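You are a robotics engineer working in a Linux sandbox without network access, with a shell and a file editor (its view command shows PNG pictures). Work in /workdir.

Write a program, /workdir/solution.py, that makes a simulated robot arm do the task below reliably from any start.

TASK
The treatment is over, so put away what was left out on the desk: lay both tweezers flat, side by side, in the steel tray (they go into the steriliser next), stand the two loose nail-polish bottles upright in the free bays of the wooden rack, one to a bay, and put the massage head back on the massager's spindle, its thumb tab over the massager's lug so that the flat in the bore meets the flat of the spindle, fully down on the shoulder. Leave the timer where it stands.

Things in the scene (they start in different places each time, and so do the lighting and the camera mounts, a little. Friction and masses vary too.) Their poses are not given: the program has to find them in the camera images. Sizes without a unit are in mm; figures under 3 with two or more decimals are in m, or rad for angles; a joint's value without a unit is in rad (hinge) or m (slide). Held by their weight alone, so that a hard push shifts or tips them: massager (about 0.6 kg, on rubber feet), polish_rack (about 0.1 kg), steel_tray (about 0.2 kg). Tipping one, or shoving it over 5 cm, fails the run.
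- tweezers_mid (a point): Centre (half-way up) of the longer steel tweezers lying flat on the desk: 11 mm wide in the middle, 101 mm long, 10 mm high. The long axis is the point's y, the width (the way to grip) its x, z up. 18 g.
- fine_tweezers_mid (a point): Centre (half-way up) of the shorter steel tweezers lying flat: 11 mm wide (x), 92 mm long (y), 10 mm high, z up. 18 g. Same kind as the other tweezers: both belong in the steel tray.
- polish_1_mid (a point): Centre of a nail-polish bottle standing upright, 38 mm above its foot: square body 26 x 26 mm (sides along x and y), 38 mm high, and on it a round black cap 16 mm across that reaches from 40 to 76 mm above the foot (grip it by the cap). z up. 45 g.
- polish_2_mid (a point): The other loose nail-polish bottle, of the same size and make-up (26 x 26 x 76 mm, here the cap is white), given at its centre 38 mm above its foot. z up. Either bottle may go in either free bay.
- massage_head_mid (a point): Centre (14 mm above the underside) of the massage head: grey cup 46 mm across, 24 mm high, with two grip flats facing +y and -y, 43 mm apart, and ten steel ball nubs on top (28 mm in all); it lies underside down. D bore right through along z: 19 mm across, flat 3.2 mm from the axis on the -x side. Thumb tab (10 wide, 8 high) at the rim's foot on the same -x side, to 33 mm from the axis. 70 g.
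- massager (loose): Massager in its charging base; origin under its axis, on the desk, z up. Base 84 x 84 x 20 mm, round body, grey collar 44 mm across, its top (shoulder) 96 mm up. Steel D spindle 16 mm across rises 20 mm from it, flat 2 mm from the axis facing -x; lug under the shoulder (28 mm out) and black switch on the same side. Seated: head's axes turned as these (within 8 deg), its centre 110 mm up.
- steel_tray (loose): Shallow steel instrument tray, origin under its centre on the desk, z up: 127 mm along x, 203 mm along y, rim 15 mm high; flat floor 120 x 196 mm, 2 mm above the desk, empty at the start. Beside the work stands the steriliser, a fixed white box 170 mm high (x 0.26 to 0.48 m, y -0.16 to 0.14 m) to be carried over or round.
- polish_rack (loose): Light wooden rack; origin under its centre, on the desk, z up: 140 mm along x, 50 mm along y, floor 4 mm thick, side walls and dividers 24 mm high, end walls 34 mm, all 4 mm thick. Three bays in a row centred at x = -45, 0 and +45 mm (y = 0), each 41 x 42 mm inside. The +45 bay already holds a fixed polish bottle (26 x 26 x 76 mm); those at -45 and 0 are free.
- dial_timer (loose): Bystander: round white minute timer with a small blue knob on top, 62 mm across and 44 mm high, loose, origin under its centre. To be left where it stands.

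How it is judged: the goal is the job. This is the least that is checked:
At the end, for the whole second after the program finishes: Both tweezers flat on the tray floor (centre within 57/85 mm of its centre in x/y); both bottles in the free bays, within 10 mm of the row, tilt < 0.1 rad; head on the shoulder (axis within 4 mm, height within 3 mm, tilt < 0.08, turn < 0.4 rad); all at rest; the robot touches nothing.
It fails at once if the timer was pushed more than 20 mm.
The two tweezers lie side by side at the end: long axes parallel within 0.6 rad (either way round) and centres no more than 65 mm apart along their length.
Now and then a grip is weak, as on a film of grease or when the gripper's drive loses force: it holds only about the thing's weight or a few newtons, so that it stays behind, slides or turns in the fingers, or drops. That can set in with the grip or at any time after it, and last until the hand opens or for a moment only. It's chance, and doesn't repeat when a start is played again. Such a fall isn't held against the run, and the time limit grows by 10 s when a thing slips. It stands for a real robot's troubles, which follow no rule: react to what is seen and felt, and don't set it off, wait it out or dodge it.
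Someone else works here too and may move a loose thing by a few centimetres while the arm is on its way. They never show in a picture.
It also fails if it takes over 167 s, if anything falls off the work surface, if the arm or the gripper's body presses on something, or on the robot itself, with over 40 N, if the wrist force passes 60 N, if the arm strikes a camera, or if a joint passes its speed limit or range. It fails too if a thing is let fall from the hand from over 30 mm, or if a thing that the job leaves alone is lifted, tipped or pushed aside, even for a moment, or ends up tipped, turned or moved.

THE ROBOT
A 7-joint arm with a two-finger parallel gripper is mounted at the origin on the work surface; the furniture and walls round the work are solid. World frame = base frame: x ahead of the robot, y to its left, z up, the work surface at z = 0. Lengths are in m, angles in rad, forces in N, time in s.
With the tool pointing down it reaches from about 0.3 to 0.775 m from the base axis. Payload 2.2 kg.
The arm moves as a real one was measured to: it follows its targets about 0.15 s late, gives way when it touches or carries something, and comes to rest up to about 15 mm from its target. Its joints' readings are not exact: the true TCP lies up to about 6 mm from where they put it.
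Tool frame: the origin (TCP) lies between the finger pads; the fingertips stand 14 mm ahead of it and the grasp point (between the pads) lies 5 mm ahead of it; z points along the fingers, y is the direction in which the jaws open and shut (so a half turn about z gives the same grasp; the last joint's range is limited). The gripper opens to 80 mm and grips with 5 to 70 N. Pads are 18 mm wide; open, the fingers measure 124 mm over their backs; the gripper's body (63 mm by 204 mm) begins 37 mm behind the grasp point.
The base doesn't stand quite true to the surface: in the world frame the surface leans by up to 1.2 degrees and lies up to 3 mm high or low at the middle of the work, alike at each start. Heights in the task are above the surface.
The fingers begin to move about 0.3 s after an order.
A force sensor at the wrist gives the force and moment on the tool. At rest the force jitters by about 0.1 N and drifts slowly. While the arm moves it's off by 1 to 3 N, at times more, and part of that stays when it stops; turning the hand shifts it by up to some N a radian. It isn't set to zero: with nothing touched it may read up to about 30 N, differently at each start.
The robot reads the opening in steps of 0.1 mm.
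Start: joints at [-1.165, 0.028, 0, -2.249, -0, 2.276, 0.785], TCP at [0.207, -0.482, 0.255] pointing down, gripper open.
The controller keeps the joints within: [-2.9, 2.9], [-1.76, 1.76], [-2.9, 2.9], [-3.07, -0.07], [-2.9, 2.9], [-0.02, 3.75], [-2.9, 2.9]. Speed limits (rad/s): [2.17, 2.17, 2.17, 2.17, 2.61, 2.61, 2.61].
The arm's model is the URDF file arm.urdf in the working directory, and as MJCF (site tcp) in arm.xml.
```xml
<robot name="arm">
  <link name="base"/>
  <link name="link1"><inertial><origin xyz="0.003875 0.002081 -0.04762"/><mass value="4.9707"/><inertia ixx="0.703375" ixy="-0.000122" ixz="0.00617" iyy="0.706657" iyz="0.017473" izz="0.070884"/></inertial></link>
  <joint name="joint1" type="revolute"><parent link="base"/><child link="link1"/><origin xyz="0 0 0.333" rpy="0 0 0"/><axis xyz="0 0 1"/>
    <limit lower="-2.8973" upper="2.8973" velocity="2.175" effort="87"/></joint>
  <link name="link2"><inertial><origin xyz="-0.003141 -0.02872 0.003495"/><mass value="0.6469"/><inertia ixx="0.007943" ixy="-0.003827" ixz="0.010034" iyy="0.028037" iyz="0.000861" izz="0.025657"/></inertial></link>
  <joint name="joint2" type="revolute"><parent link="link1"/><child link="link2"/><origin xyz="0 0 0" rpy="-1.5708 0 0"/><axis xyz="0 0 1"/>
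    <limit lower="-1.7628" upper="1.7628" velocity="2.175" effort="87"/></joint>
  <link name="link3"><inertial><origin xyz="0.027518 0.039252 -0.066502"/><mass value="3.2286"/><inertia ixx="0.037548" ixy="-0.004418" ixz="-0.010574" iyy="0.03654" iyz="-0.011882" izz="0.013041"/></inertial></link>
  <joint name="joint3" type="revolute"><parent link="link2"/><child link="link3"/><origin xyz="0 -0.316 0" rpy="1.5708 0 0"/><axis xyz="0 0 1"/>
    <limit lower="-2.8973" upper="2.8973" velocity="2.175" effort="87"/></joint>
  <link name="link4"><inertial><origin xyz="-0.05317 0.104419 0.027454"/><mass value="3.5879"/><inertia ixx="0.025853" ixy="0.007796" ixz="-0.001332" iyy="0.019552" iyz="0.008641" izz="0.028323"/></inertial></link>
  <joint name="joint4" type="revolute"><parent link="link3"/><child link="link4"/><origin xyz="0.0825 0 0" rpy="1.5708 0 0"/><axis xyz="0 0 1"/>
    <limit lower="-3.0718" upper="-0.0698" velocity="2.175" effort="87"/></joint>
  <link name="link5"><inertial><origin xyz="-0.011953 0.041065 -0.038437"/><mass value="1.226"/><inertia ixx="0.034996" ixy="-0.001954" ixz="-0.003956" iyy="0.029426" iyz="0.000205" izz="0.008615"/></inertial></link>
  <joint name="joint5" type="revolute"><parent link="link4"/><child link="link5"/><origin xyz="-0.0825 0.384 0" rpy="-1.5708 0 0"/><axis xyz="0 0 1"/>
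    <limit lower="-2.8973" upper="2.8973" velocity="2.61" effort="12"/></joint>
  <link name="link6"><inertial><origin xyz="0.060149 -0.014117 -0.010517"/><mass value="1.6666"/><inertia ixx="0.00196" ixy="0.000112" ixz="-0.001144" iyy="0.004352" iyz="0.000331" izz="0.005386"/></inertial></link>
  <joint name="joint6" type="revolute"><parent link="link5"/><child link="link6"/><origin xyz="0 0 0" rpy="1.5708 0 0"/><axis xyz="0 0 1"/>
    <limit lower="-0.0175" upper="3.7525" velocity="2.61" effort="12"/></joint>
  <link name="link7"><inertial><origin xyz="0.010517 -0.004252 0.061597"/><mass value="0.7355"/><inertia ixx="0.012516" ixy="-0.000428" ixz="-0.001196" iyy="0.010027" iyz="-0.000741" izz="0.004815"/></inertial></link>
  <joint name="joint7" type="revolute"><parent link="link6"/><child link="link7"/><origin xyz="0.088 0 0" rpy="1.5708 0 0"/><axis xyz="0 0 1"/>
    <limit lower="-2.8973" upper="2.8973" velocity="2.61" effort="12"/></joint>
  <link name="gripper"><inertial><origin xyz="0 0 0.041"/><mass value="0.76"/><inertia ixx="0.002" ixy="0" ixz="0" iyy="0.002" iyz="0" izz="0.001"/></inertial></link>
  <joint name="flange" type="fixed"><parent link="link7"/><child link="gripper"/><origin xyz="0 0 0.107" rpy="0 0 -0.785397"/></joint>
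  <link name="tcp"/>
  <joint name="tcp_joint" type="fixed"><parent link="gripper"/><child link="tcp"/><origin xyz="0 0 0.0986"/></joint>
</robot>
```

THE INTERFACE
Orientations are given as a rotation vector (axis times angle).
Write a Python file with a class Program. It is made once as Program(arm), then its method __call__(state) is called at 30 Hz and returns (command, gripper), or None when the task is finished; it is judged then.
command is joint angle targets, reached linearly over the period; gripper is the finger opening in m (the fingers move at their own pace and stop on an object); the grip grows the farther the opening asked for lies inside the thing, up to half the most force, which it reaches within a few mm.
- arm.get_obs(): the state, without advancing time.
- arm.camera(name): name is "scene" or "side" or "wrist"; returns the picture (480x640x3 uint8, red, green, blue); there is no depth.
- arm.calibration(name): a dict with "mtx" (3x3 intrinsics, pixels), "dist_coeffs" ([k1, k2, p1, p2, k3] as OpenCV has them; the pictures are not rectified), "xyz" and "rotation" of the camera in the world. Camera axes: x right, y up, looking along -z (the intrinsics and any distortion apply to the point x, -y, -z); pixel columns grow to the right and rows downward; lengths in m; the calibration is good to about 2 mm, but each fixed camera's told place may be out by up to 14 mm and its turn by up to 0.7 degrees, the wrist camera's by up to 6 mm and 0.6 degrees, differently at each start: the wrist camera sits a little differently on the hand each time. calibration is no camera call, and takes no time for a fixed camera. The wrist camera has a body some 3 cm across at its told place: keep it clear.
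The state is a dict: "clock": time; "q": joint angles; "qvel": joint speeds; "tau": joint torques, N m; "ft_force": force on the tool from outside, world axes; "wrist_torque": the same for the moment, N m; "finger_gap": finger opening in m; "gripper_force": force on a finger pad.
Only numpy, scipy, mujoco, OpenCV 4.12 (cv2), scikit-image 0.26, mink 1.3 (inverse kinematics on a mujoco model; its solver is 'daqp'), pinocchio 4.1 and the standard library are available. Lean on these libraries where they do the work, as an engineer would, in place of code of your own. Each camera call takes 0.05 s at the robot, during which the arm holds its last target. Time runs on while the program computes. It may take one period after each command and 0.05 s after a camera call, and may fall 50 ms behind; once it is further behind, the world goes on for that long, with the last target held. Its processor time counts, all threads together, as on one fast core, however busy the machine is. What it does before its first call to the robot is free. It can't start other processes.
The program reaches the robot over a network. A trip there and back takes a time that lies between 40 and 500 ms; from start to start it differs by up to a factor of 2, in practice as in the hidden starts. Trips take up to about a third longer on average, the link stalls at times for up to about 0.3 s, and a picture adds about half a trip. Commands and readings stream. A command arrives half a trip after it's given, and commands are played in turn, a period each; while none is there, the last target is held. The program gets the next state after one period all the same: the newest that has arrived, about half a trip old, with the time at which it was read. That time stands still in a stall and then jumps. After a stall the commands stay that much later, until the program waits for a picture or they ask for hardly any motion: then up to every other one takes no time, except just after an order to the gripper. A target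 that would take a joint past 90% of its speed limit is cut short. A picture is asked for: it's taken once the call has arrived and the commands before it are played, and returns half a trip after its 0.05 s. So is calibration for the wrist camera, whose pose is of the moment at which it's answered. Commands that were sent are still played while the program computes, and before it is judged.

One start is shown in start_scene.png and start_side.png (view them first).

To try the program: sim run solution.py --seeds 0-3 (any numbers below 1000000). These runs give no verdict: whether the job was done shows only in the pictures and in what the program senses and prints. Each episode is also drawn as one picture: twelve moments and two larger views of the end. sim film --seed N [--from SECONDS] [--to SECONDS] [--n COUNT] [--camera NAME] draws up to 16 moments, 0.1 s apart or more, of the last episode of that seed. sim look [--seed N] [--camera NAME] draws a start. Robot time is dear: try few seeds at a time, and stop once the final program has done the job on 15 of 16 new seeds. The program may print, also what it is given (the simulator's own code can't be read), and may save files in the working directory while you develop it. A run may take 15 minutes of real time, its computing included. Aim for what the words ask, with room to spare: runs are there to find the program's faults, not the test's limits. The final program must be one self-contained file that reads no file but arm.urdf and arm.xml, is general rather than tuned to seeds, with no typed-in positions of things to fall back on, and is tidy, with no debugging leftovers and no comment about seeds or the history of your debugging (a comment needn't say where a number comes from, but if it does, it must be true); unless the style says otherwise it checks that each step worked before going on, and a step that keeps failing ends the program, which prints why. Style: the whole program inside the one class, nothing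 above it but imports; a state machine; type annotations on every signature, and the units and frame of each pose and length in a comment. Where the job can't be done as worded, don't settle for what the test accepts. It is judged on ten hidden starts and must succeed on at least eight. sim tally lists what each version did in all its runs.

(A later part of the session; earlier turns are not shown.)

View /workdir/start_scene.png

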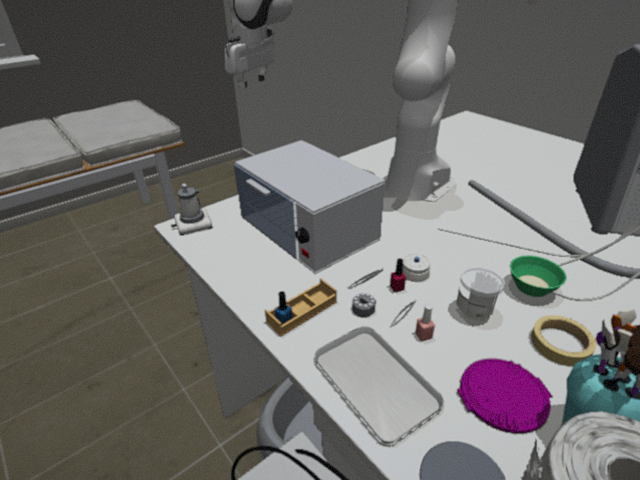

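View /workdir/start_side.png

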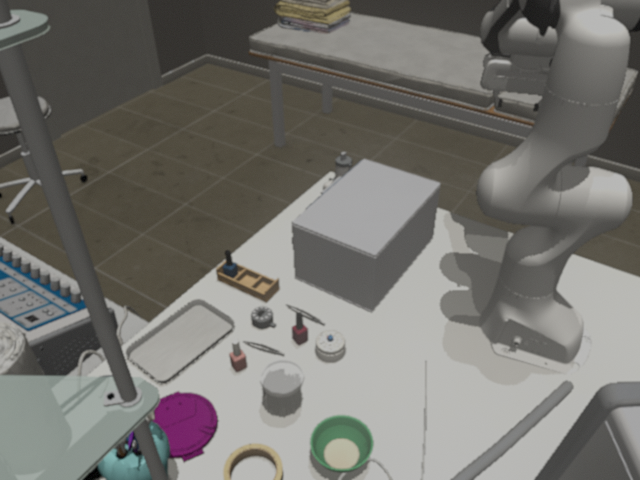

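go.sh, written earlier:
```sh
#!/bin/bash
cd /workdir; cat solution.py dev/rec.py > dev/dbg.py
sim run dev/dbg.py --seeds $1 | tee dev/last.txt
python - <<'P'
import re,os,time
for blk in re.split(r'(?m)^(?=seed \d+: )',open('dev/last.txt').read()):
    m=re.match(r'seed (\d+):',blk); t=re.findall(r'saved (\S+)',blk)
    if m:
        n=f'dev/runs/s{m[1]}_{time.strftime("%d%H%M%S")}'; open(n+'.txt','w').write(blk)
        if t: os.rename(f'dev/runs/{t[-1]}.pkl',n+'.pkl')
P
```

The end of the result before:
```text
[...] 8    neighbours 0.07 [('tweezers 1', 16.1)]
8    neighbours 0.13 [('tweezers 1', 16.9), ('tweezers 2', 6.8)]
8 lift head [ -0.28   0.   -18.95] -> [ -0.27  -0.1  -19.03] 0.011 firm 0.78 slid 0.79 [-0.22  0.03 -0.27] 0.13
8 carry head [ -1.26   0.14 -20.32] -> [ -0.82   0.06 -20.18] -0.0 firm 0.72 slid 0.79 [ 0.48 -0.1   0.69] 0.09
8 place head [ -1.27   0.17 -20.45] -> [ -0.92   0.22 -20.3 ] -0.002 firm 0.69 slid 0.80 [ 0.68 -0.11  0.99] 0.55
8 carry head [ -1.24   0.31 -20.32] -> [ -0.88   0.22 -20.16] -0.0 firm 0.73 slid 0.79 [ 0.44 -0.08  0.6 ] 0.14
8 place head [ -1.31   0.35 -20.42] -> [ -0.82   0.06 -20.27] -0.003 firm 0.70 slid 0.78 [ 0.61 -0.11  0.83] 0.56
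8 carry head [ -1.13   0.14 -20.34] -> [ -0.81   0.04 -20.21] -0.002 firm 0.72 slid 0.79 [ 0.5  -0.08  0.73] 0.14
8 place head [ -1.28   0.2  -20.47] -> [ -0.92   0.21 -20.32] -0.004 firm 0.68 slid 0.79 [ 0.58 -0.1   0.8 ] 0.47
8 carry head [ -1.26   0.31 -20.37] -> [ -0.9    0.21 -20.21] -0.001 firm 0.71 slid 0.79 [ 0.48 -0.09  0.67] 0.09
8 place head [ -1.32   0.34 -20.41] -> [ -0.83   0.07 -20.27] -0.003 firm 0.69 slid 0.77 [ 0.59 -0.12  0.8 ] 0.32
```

```bash
cd /workdir && cat -n solution.py | sed -n 1,420p
```

```bash
cd /workdir && cat -n solution.py | sed -n 420,720p
```

```bash
cd /workdir && cat -n solution.py | sed -n '720,$p'; cat dev/rec.py; cat dev/go.sh
```

```text
     1	from collections import Counter
     2	from collections.abc import Generator, Sequence
     3	from itertools import product
     4	from operator import attrgetter, itemgetter
     5	from types import SimpleNamespace
     6	from typing import Any
     7	
     8	import cv2
     9	import mink
    10	import mujoco
    11	import numpy as np
    12	from scipy.ndimage import uniform_filter1d
    13	from scipy.spatial.transform import Rotation
    14	
    15	
    16	class Program:
    17	    """Puts the polish bottles, the massage head and the tweezers away.
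    18	
    19	    A state machine: each state is a generator that yields once per control period and returns the
    20	    name of the next state. A state whose check fails raises RuntimeError and is routed by RETRY.
    21	
    22	    Units and frames: lengths are in m, angles in rad, forces in N, unless a comment says mm or px.
    23	    The desk frame is the base frame, tilted and lifted so that the desk top is z = 0.
    24	    A "pose" is a 4x4 matrix, in the desk frame unless said otherwise. A thing's own frame has its
    25	    origin under its centre and z up; the tweezers' x is their long axis.
    26	    The hand frame is the tool frame turned half round its x: origin at the TCP, x to the camera's side,
    27	    y along the jaws' travel, z from the fingertips to the wrist.
    28	    A "stance" is (x, y, z, yaw, pitch) of the hand frame in the desk frame. At zero yaw and pitch the two
    29	    are parallel, so the fingers point down; positive pitch leans the hand to the camera's side.
    30	    """
    31	
    32	    Array = np.ndarray
    33	    Steps = Generator[None, None, Any]
    34	    Thing = SimpleNamespace  # name, kind, pose, done
    35	    View = SimpleNamespace   # a wrist picture with the poses it was taken at
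    36	    Part = tuple[np.ndarray, str, int]  # convex points (m, thing's frame), ink, material
    37	    Solid = tuple[np.ndarray, np.ndarray, int]  # pose, half sizes (m), MuJoCo geom type
    38	
    39	    # ---- Calibration of this arm at this desk, from wrist pictures, touches and joint torques ----
    40	    JOINT_OFFSET = np.array([0.0, 8.4, 3.3, 5.0, 20.8, -11.8, 8.4]) * 1e-3  # rad, true minus read
    41	    DESK_ORIGIN = (0.0, 0.0, -0.01043)      # m, base frame
    42	    DESK_LEAN = (-0.0013, -0.0156, 0.0)     # rotation vector, base frame
    43	    JOINT_SPRING = np.array([40.0, 30.0, 50.0, 25.0, 35.0, 25.0, 10.0])   # N m / rad
    44	    FLANGE_SPRING = np.array([750.0] * 3 + [15.0] * 3)                    # N / m, N m / rad
    45	    JOINT_DAMPING = np.array([4.0, 6.0, 5.0, 5.0, 3.0, 2.0, 1.0])         # N m s / rad
    46	    FLANGE_DAMPING = np.array([37.0] * 3 + [2.0] * 3)                     # N s / m, N m s / rad
    47	    FRICTION = np.array([0.74, 1.10, 0.66, 0.86, 0.79, 0.90, 0.49])       # N m
    48	    TORQUE_BIAS = np.array([0.0, -0.4, 0.19, -0.08, -0.1, -0.1, 0.04])    # N m
    49	    TORQUE_SWING = np.array([-0.69, -0.27, -0.54, 0.0, 0.39, 0.0, 0.0])   # N m, times the sine of joint 1
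    50	    SAG = 2.0                                                             # N, down at the flange
    51	
    52	    # ---- The workplace (m, desk frame) ----
    53	    KEEP_OUT = (  # (x from, x to, y from, y to, top)
    54	        (0.255, 0.480, -0.160, 0.138, 0.170),  # the steriliser
    55	        (0.000, 0.322, 0.378, 0.600, 0.082),   # the cluttered side of the desk, in three steps
    56	        (0.322, 0.475, 0.480, 0.600, 0.030),
    57	        (0.000, 0.620, 0.600, 0.900, 0.300),
    58	    )
    59	    DESK_AREA = (0.20, 0.65, -0.30, 0.56)      # where things are looked for: x from, to, y from, to
    60	    LANE_X = 0.555                             # things are carried round the steriliser along this x
    61	    SURVEY = ((0.51, -0.21, 0.25, 0.0, 0.0), (0.52, 0.31, 0.25, 0.0, 0.0), (0.40, 0.31, 0.21, 0.0, 0.0))  # stances
    62	
    63	    # ---- The things and the hand (m) ----
    64	    COUNT = {"tray": 1, "rack": 1, "massager": 1, "timer": 1, "bottle": 2, "head": 1, "tweezers": 2}
    65	    HOME = {"bottle": "rack", "head": "massager", "tweezers": "tray"}  # in working order, tallest first
    66	    WIDTH = {"bottle": 0.016, "head": 0.043, "tweezers": 0.011}        # between the pads
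    67	    HEIGHT = {"bottle": 0.076, "head": 0.028, "tweezers": 0.010}
    68	    WEIGHT = {"bottle": 0.44, "head": 0.69, "tweezers": 0.18}          # N
    69	    LEAST_SCORE = {"bottle": 0.5, "timer": 0.7, "tweezers": 0.6, "head": 0.38, "massager": 0.45, "rack": 0.6, "tray": 0.55}
    70	    FIRM = 15.0               # N on a pad; a sound grip gives 35
    71	    BAYS = (-0.045, 0.0)      # x in the rack's frame
    72	    TWEEZER_PITCH = 0.038     # between the two tweezers in the tray
    73	    RACK_FLOOR, TRAY_FLOOR, SHOULDER, SPINDLE_TOP = 0.004, 0.002, 0.096, 0.116  # above the desk
    74	    TIP = 0.014               # fingertips ahead of the TCP
    75	    FLIP = np.diag([1.0, -1.0, -1.0, 1.0])  # half a turn about x
    76	    RATE = 30                 # Hz
    77	    MAX_TRIES = 4
    78	    RETRY = {"survey": "survey", "choose": "survey", "approach": "search", "nudge": "back_off", "grasp": "back_off",
    79	             "lift": "put_back", "put_back": "put_back", "carry": "carry", "place": "carry", "release": "release",
    80	             "verify": "search", "back_off": "back_off", "search": "search"}
    81	
    82	    def __init__(self, arm: Any) -> None:
    83	        cv2.setNumThreads(1)
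    84	        self.arm = arm
    85	        self.desk = self.pose_of(self.DESK_ORIGIN, self.DESK_LEAN)  # desk frame in the base frame
    86	        self.build_shapes()
    87	        self.build_templates()
    88	        self.build_solids()
    89	        self.build_arm()
    90	
    91	        self.obs = arm.get_obs()
    92	        told = arm.calibration("wrist")
    93	        hand = self.hand_pose()
    94	        camera = np.linalg.inv(self.desk) @ self.pose_of(told["xyz"], told["rotation"]) @ self.FLIP
    95	        self.mount = np.linalg.inv(self.hand_at(self.obs["q"])) @ camera  # camera (z ahead) in the hand frame
    96	        self.lens, self.distortion = np.array(told["mtx"]), np.array(told["dist_coeffs"])
    97	        self.trip = 0.3                                # s, there and back; measured with each picture
    98	
    99	        self.stance = self.stance_of(hand)             # where the hand is being sent
   100	        self.joints = self.obs["q"] + self.JOINT_OFFSET  # rad, true angles that go with it
   101	        self.drive = np.zeros(7)                       # -1 to 1: which way each joint was last driven
   102	        self.motion = np.zeros((2, 7))                 # planned joint speeds (rad/s) and accelerations (rad/s^2)
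   103	        self.opening = 0.08                            # m, asked of the gripper
   104	
   105	        self.things: list[Program.Thing] = []
   106	        self.job: Program.Thing | None = None          # the thing being put away
   107	        self.grip: SimpleNamespace | None = None       # its planned grasp: stance, opening, clearance
   108	        self.held: Program.Array | None = None         # its pose in the hand frame while it is gripped
   109	        self.goal = np.eye(4)                          # its pose once put away
   110	        self.tries: Counter = Counter()
   111	        self.state, self.steps = "survey", self.survey()
   112	
   113	    def __call__(self, state: dict) -> tuple[Array, float] | None:
   114	        self.obs = state
   115	        while self.state not in ("done", "failed"):
   116	            try:
   117	                next(self.steps)
   118	                return self.command(), self.opening
   119	            except StopIteration as end:
   120	                self.state = end.value
   121	            except RuntimeError as trouble:
   122	                self.state = self.recover(str(trouble))
   123	            self.motion = np.zeros((2, 7))
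   124	            if self.state in ("approach", "nudge") and not self.count_try(f"get at {self.job.name}", 2 * self.MAX_TRIES):
   125	                self.state = "failed"
   126	            if self.state not in ("done", "failed"):
   127	                self.steps = getattr(self, self.state)()
   128	        return None
   129	
   130	    def count_try(self, step: str, most: int) -> bool:
   131	        """Counts a try at a step; False, with the reason printed, once there have been too many."""
   132	        self.tries[step] += 1
   133	        if self.tries[step] >= most:
   134	            print(f"Giving up: '{step}' keeps failing.")
   135	        return self.tries[step] < most
   136	
   137	    def recover(self, trouble: str) -> str:
   138	        """The state to go to after a failed check."""
   139	        step = f"{self.state} {self.job.name}" if self.job else self.state
   140	        print(f"{self.obs['clock']:.1f} s, {step}: {trouble}")
   141	        if not self.count_try(step, self.MAX_TRIES):
   142	            return "failed"
   143	        if self.held is not None and not self.holding():
   144	            self.job.pose = self.pose_of((*self.hand_pose()[:2, 3], 0.0), self.yaw_of(self.job.pose))
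   145	            self.held = None
   146	            return "release" if self.state == "place" else "back_off"
   147	        return self.RETRY[self.state]
   148	
   149	    # ================================ geometry ================================
   150	
   151	    @staticmethod
   152	    def pose_of(position: Sequence[float], turn: Sequence[float] | float = 0.0) -> Array:
   153	        """Pose from a position (m) and a rotation vector or a yaw (rad)."""
   154	        pose = np.eye(4)
   155	        pose[:3, :3] = cv2.Rodrigues(np.array([0.0, 0.0, turn] if np.ndim(turn) == 0 else turn, float))[0]
   156	        pose[:3, 3] = position
   157	        return pose
   158	
   159	    @staticmethod
   160	    def yaw_of(pose: Array) -> float:
   161	        """Heading (rad) of the pose's x axis."""
   162	        return float(np.arctan2(pose[1, 0], pose[0, 0]))
   163	
   164	    @staticmethod
   165	    def apart(a: Array, b: Array) -> float:
   166	        """Horizontal distance (m) between two poses."""
   167	        return float(np.linalg.norm(a[:2, 3] - b[:2, 3]))
   168	
   169	    @staticmethod
   170	    def wrap(angle: float, period: float = 2 * np.pi) -> float:
   171	        """The angle (rad) brought to within half a period of zero."""
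   172	        return (angle + period / 2) % period - period / 2
   173	
   174	    @staticmethod
   175	    def placed(pose: Array, points: Array) -> Array:
   176	        """Points (m) taken from the pose's own frame to the frame that the pose is given in."""
   177	        return points @ pose[:3, :3].T + pose[:3, 3]
   178	
   179	    @staticmethod
   180	    def circle(radius: float, count: int = 32, phase: float = 0.0) -> Array:
   181	        """Points round the origin, in the unit of the radius."""
   182	        angle = phase + np.arange(count) * 2 * np.pi / count
   183	        return radius * np.c_[np.cos(angle), np.sin(angle)]
   184	
   185	    def oblong(self, length: float, width: float, corner: float = 0.1) -> Array:
   186	        """Rounded rectangle round the origin, in the unit of its sizes."""
   187	        arc = self.circle(corner, 20, np.pi / 20)
   188	        return arc + np.sign(arc) * (length / 2 - corner, width / 2 - corner)
   189	
   190	    @staticmethod
   191	    def loft(*sections: tuple[Array, Sequence[float]]) -> Array:
   192	        """Points (m) of a convex solid, from (outline, heights) sections in mm."""
   193	        return np.vstack([np.c_[line, np.full(len(line), z)] for line, heights in sections for z in heights]) / 1000
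   194	
   195	    # ================================ what things look like ================================
   196	
   197	    def build_shapes(self) -> None:
   198	        """Each thing as convex parts (sizes in mm, thing's frame). The ink says how a part stands out:
   199	        'dark', 'light', 'rosy', 'woody', 'any', or 'none' for a part that only hides others."""
   200	        loft, circle, oblong = self.loft, self.circle, self.oblong
   201	        sphere = np.vstack([np.c_[circle(3.65 * np.cos(a), 16, a), np.full(16, 3.65 * np.sin(a))]
   202	                            for a in np.linspace(-1.4, 1.4, 11)])
   203	        cup = np.clip(circle(23.0, 48), (-23.0, -21.6), (23.0, 21.6))
   204	        bore, spindle, spindle_top = (np.maximum(circle(r), (-flat, -r)) for r, flat in ((9.5, 3.2), (7.9, 2), (6.2, 2)))
   205	        along = np.linspace(-48, 48, 13)
   206	        lens = np.vstack([np.c_[along, side * (5.5 - 4 * (along / 48) ** 2)] for side in (1, -1)])
   207	        self.shapes: dict[str, list[Program.Part]] = {
   208	            "bottle": [(loft((oblong(25.3, 25.3, 4), (3.4, 34.6)), (oblong(18.5, 18.5, 2), (0, 38))), "rosy", 0),
   209	                       (loft((circle(7.7), (40,)), (circle(6.2), (75.7,))), "any", 1)],
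   210	            "head": [(loft((cup, (0.7, 21.3)), (circle(19.3), (24,))), "dark", 0),
   211	                     *[((sphere + (*xy, 24.7)) / 1000, "light", 1) for xy in circle(16.5, 10, np.pi / 10)],
   212	                     (loft((oblong(12.7, 9.2, 1.5) - (26.35, 0), (0, 7))), "dark", 0),
   213	                     (loft((bore, (23.7,))), "any", 2)],
   214	            "massager": [(loft((circle(21.95, 16), (88.3, 96))), "dark", 0),
   215	                         (loft((circle(30.95, 16), (21, 28))), "dark", 1),
   216	                         (loft((circle(21.2), (28, 88)), (circle(23.7), (60,))), "any", 2),
   217	                         (loft((oblong(84, 84, 8.8), (6.2, 14))), "any", 3),
   218	                         (loft((oblong(8.4, 8, 1) - (24.2, 0), (88, 93.7))), "dark", 0),
   219	                         (loft((spindle, (96, 115)), (spindle_top, (116,))), "any", 4),
   220	                         (loft((oblong(13.7, 7) + (48.85, 0), (7.3, 12.6))), "dark", 5)],
   221	            "rack": [(loft((oblong(136, 48.7), (2, 24.7))), "woody", 0),
   222	                     *[(loft((oblong(4, 48.1) + (x, 0), (2, 34))), "woody", 0) for x in (-67.4, 67.4)],
   223	                     (loft((circle(18) + (45, 0), (20, 42))), "none", 1),
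   224	                     (loft((circle(9) + (45, 0), (40, 78))), "none", 1)],
   225	            "tray": [(loft((oblong(127, 203, 23), (15,)), (oblong(121, 197, 23), (0,))), "any", 0)],
   226	            "timer": [(loft((circle(31), (0, 33)), (circle(7), (44,))), "none", 0)],
   227	            "tweezers": [(loft((lens, (0, 8))), "none", 0)],
   228	        }
   229	
   230	    def pad_shape(self, gap: float) -> list[Part]:
   231	        """The black finger pads (sizes in mm, hand frame) at an opening (m), without their inner faces."""
   232	        parts = []
   233	        for side in (1, -1):
   234	            for xs, ys, zs, ink in (((8.56,), (0, 9.15), (3.82, -13.57), "dark"),
   235	                                    ((-8.56, 8.56), (0, 7.82), (3.82,), "dark"),
   236	                                    ((-11, 11), (-2, 2), (6, -16), "none"),
   237	                                    ((7.6, 9.6), (0, 12), (3.82,), "none")):
   238	                corners = [(x, side * (500 * gap + y), z) for x in xs for y in ys for z in zs]
   239	                parts.append((np.array(corners) / 1000, ink, side))
   240	        return parts
   241	
   242	    def build_templates(self) -> None:
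   243	        """Top views for the coarse search: kind -> (m per px, yaws in rad, layers). A layer is a height (m)
   244	        and, for each yaw, an image of the parts that lie at about that height."""
   245	        self.templates = {}
   246	        for kind, pixel, radius, yaws, slices in (
   247	                ("head", 0.0012, 0.024, np.arange(4) * np.pi / 20, {0.024: slice(1, 11)}),
   248	                ("massager", 0.0015, 0.036, np.zeros(1), {0.094: slice(0, 1), 0.025: slice(1, 2)}),
   249	                ("rack", 0.0030, 0.084, np.arange(24) * np.pi / 24, {0.020: slice(1)}),
   250	                ("tray", 0.0035, 0.130, np.arange(36) * np.pi / 36, {0.013: slice(1)}),
   251	                ("tweezers", 0.0015, 0.066, np.arange(36) * np.pi / 36, {0.004: slice(1)})):
   252	            layers = [(height, [self.template(kind, self.shapes[kind][parts], yaw, pixel, radius) for yaw in yaws])
   253	                      for height, parts in slices.items()]
   254	            self.templates[kind] = (pixel, yaws, layers)
   255	
   256	    def template(self, kind: str, parts: list[Part], yaw: float, pixel: float, radius: float) -> Array:
   257	        """Matched filter for the parts seen from above at a yaw (rad); m per px and half its size (m)."""
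   258	        half = round(radius / pixel)
   259	        image = np.zeros((2 * half + 1,) * 2, np.float32)
   260	        for points, _, _ in parts:
   261	            pixels = self.placed(self.pose_of((0, 0, 0), yaw), points)[:, :2] / pixel + half
   262	            cv2.fillConvexPoly(image, cv2.convexHull(np.round(pixels * 16).astype(np.int32)), 1.0, shift=4)
   263	        if kind == "tweezers":  # a filled lens in clean surroundings
   264	            ring = cv2.dilate(image, self.disc(0.012 / pixel)) - cv2.dilate(image, self.disc(0.005 / pixel))
   265	            across, down = np.meshgrid(*[np.arange(-half, half + 1) * pixel] * 2)
   266	            ends = ring * (np.abs(across * np.sin(yaw) - down * np.cos(yaw)) < 0.004)
   267	            return (image / image.sum() - ring / ring.sum() - 0.4 * ends / ends.sum()).astype(np.float32)
   268	        edges = self.edge_field(cv2.GaussianBlur(image, (0, 0), 0.7), kind, 0.3)
   269	        return edges / np.linalg.norm(edges, axis=2).sum()
   270	
   271	    # ================================ pictures ================================
   272	
   273	    @staticmethod
   274	    def disc(radius: float) -> Array:
   275	        """Round structuring element; radius in px."""
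   276	        return cv2.getStructuringElement(cv2.MORPH_ELLIPSE, (2 * round(radius) + 1,) * 2)
   277	
   278	    @staticmethod
   279	    def edge_field(image: Array, kind: str, knee: float) -> Array:
   280	        """Gradient directions, saturating above the knee (per px). The tray and the massager may be lighter
   281	        or darker than what is behind them, so for them the angle is doubled, which drops the sign."""
   282	        slope = cv2.Sobel(image, -1, 1, 0, scale=0.125) + 1j * cv2.Sobel(image, -1, 0, 1, scale=0.125)
   283	        slope /= np.hypot(np.abs(slope), knee)
   284	        slope = slope * slope if kind in ("tray", "massager") else slope
   285	        return np.dstack([slope.real, slope.imag]).astype(np.float32)
   286	
   287	    def make_view(self, image: Array, hand: Array, gap: float) -> View:
   288	        """Prepares a wrist picture taken at a hand pose and a finger opening (m)."""
   289	        smooth = cv2.GaussianBlur(image.astype(np.float32), (0, 0), 0.8)
   290	        red, green, blue = cv2.split(smooth)
   291	        total = red + green + blue
   292	        tones = cv2.merge([total / 3, (red - 2 * green + blue) / (total + 40), (red - blue) / (total + 40)])
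   293	        view = SimpleNamespace(hand=hand, camera=hand @ self.mount, smooth=smooth, tones=tones)
   294	        fingers = [np.array([(x, side * (500 * gap + y), z) for x in (-9.5, 9.5) for y, z in section]) / 1000
   295	                   for side in (1, -1)  # mm, hand frame
   296	                   for section in (((-1, -14), (14, -14), (-1, 5), (15, 5)), ((8, 4), (15, 4), (14, 33), (27, 33)))]
   297	        view.fingers = [self.silhouette(view, self.placed(hand, points)) for points in fingers]
   298	        view.hidden = view.fingers
   299	        return view
   300	
   301	    def mask_others(self, view: View, kind: str) -> None:
   302	        """Marks as hidden whatever is known to stand in the way of seeing things of this kind."""
   303	        x0, x1, y0, y1, top = self.KEEP_OUT[0]
   304	        covers = [np.mgrid[x0:x1 - 0.015:6j, y0:y1:6j, 0:top:6j].reshape(3, -1).T]
   305	        for thing in self.things:
   306	            carried = self.held is not None and thing is self.job
   307	            if thing.kind == "tray" and kind == "tweezers":  # the rim and its shadow
   308	                covers += [self.placed(thing.pose, self.loft((self.oblong(*size) + at, (0, 15)))) for size, at in (
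   309	                    ((20, 225), (67, 0)), ((20, 225), (-67, 0)), ((150, 20), (0, 105)), ((150, 20), (0, -105)))]
   310	            elif carried or (thing.kind != kind and kind == "tweezers") or (thing.kind, kind) == ("bottle", "rack"):
   311	                pose = view.hand @ self.held if carried else thing.pose
   312	                covers += [self.placed(pose, points) for points, _, _ in self.shapes[thing.kind]]
   313	        ahead = [points[(points - view.camera[:3, 3]) @ view.camera[:3, 2] > 0.03] for points in covers]
   314	        view.hidden = view.fingers + [self.silhouette(view, points) for points in ahead if len(points) > 3]
   315	
   316	    def project(self, view: View, points: Array) -> Array:
   317	        """Pixels of points (m, desk frame)."""
   318	        local = (points - view.camera[:3, 3]) @ view.camera[:3, :3]
   319	        ray = local[..., :2] / np.maximum(local[..., 2:], 1e-3)
   320	        bend = 1 + self.distortion[0] * np.minimum(np.sum(ray * ray, axis=-1, keepdims=True), 2.0)
   321	        return ray * bend * self.lens[0, 0] + self.lens[:2, 2]
   322	
   323	    def unproject(self, view: View, pixel: Sequence[float], height: float) -> Array:
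   324	        """The point (m, desk frame) at this height that is seen at the pixel."""
   325	        ray = cv2.undistortPoints(np.array([[pixel]], float), self.lens, self.distortion).ravel()
   326	        ray = view.camera[:3, :3] @ np.r_[ray, 1.0]
   327	        return view.camera[:3, 3] + ray * (height - view.camera[2, 3]) / min(ray[2], -0.05)
   328	
   329	    def silhouette(self, view: View, points: Array) -> Array:
   330	        """Convex outline (px) of points (m, desk frame)."""
   331	        return cv2.convexHull(np.clip(self.project(view, points), -3000, 3000).astype(np.float32))[:, 0]
   332	
   333	    @staticmethod
   334	    def within(hull: Array, pixels: Array, margin: float) -> Array:
   335	        """Which pixels lie inside a convex outline grown by a margin (px)."""
   336	        side = np.roll(hull, -1, axis=0) - hull
   337	        normal = side[:, ::-1] * (1, -1) / (np.hypot(*side.T)[:, None] + 1e-9)
   338	        return (pixels @ normal.T - np.sum(normal * hull, axis=1)).max(axis=1) < margin
   339	
   340	    def outline(self, view: View, parts: list[Part], pose: Array) -> tuple[Array, Array, Array, Array, float]:
   341	        """Samples of a thing's visible edges: points (m, desk frame), pixels, outward image normals and
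   342	        inks, and the share of its edges that is neither hidden nor out of the picture."""
   343	        hulls, samples, heights = [], [], []
   344	        for index, (points, _, _) in enumerate(parts):
   345	            points = self.placed(pose, points)
   346	            pixels = self.project(view, points)
   347	            corner = cv2.convexHull(pixels.astype(np.float32), returnPoints=False)[:, 0]
   348	            corner = np.append(corner, corner[0])
   349	            side = np.diff(pixels[corner], axis=0)
   350	            length = np.hypot(*side.T) + 1e-9
   351	            run = np.append(0.0, np.cumsum(length))
   352	            at = np.arange(1.5, run[-1], max(3.0, run[-1] / 160))
   353	            k = np.searchsorted(run, at) - 1
   354	            share = ((at - run[k]) / length[k])[:, None]
   355	            samples.append(np.column_stack([points[corner[k]] * (1 - share) + points[corner[k + 1]] * share,
   356	                                            side[k, ::-1] * (1, -1) / length[k, None], np.full(len(k), index)]))
   357	            hulls.append(pixels[corner[:-1]])
   358	            heights.append(points[:, 2].mean())
   359	        samples = np.vstack(samples)
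   360	        pixels, owner = self.project(view, samples[:, :3]), samples[:, 5].astype(int)
   361	        ink, material = (np.array([part[i] for part in parts])[owner] for i in (1, 2))
   362	        height = np.array(heights)[owner]
   363	        keep = ink != "none"
   364	        for index, hull in enumerate(hulls):  # the camera is above, so higher parts hide lower ones
   365	            beaten = keep & (owner != index) & ((height < heights[index] - 1e-4) | (material == parts[index][2]))
   366	            keep[beaten] = ~self.within(hull, pixels[beaten], 1.5)
   367	        total = max(keep.sum(), 1)
   368	        keep &= np.all((pixels > 4) & (pixels < (635, 475)), axis=1)
   369	        for hull in view.hidden:
   370	            keep[keep] = ~self.within(hull, pixels[keep], 3.0)
   371	        return samples[keep, :3], pixels[keep], samples[keep, 3:5], ink[keep], keep.sum() / total
   372	
   373	    @staticmethod
   374	    def edge_step(inside: Array, outside: Array, ink: Array) -> tuple[Array, Array]:
   375	        """The step in tone across an edge, positive if it suits the ink, and the contrast that it amounts to."""
   376	        rise, rosier, woodier = np.moveaxis(outside - inside, 2, 0)
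   377	        dark, light, rosy, woody = (ink[:, None] == name for name in ("dark", "light", "rosy", "woody"))
   378	        step = np.select([dark, light, rosy, woody], [rise, -rise, -rosier, -woodier], np.abs(rise))
   379	        return step, np.where(rosy | woody, 2 * step, step / ((inside[..., 0] + outside[..., 0]) / 2 + 15))
   380	
   381	    @staticmethod
   382	    def sample(image: Array, pixels: Array) -> Array:
   383	        """The image's values at a two-dimensional array of pixels."""
   384	        return cv2.remap(image, pixels.astype(np.float32), None, cv2.INTER_LINEAR, borderMode=cv2.BORDER_REPLICATE)
   385	
   386	    def sweep(self, view: View, parts: list[Part], guess: Array, extent: Sequence[float], pitch: float) -> Array:
   387	        """The guessed pose shifted to where its outline lies best on edges, tried on a grid of this pitch (m)
   388	        out to the extent (m) along each of the desk's axes."""
   389	        points, _, normals, ink, _ = self.outline(view, parts, guess)
   390	        if len(points) < 15:
   391	            return guess
   392	        shifts = np.array(list(product(*(pitch * np.arange(-(e // pitch), e // pitch + 1) for e in extent))))
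   393	        pixels = self.project(view, points[::2, None] + shifts)
   394	        inside, outside = (self.sample(view.tones, pixels + side * normals[::2, None]) for side in (-2.0, 2.0))
   395	        merit = np.tanh(np.maximum(self.edge_step(inside, outside, ink[::2])[1], 0) / 0.2).mean(axis=0)
   396	        return self.pose_of(shifts[merit.argmax()]) @ guess
   397	
   398	    def find_edges(self, view: View, pixels: Array, normals: Array, ink: Array, reach: int) -> tuple[Array, Array]:
   399	        """Offset (px, along the normal) and strength (0 to 1) of the best edge within reach of each sample."""
   400	        offset = np.arange(-reach - 2.0, reach + 3.0)
   401	        profile = self.sample(view.tones, pixels[:, None] + offset[:, None] * normals[:, None])
   402	        step, contrast = self.edge_step(profile[:, :-2], profile[:, 2:], ink)
   403	        before, here, after = step[:, :-2], step[:, 1:-1], step[:, 2:]
   404	        strength = np.maximum((contrast[:, 1:-1] - 0.015) / 0.06, 0) * ((here > before) & (here >= after))
   405	        exact = offset[2:-2] + 0.5 * (before - after) / np.minimum(before - 2 * here + after, -1e-9)
   406	        merit = np.minimum(strength, 1 + 0.15 * strength) * np.exp(-(offset[2:-2] / reach) ** 2)
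   407	        best = np.arange(len(pixels)), merit.argmax(axis=1)
   408	        return np.where(strength[best] > 0, exact[best], 0.0), np.minimum(strength[best], 1.0)
   409	
   410	    def fit(self, view: View, parts: list[Part], guess: Array, spread: Sequence[float],
   411	            reaches: Sequence[int] = (7, 5, 3, 2)) -> SimpleNamespace:
   412	        """Pulls a guessed pose onto the picture's edges. spread is how far the guess may be out along and
   413	        about the desk's axes (m, rad). Gives the pose, the share of visible edges that match (score), the
   414	        share that is visible (seen), and the matches net of misses (support)."""
   415	        pose, moved, prior = guess.copy(), np.zeros(6), np.maximum(spread, 1e-6) ** -2.0
   416	        for reach in reaches:
   417	            points, pixels, normals, ink, seen = self.outline(view, parts, pose)
   418	            if len(points) < 15:
   419	                return SimpleNamespace(pose=guess, score=0.0, seen=0.0, support=-np.inf)
   420	            offset, strength = self.find_edges(view, pixels, normals, ink, reach)
```

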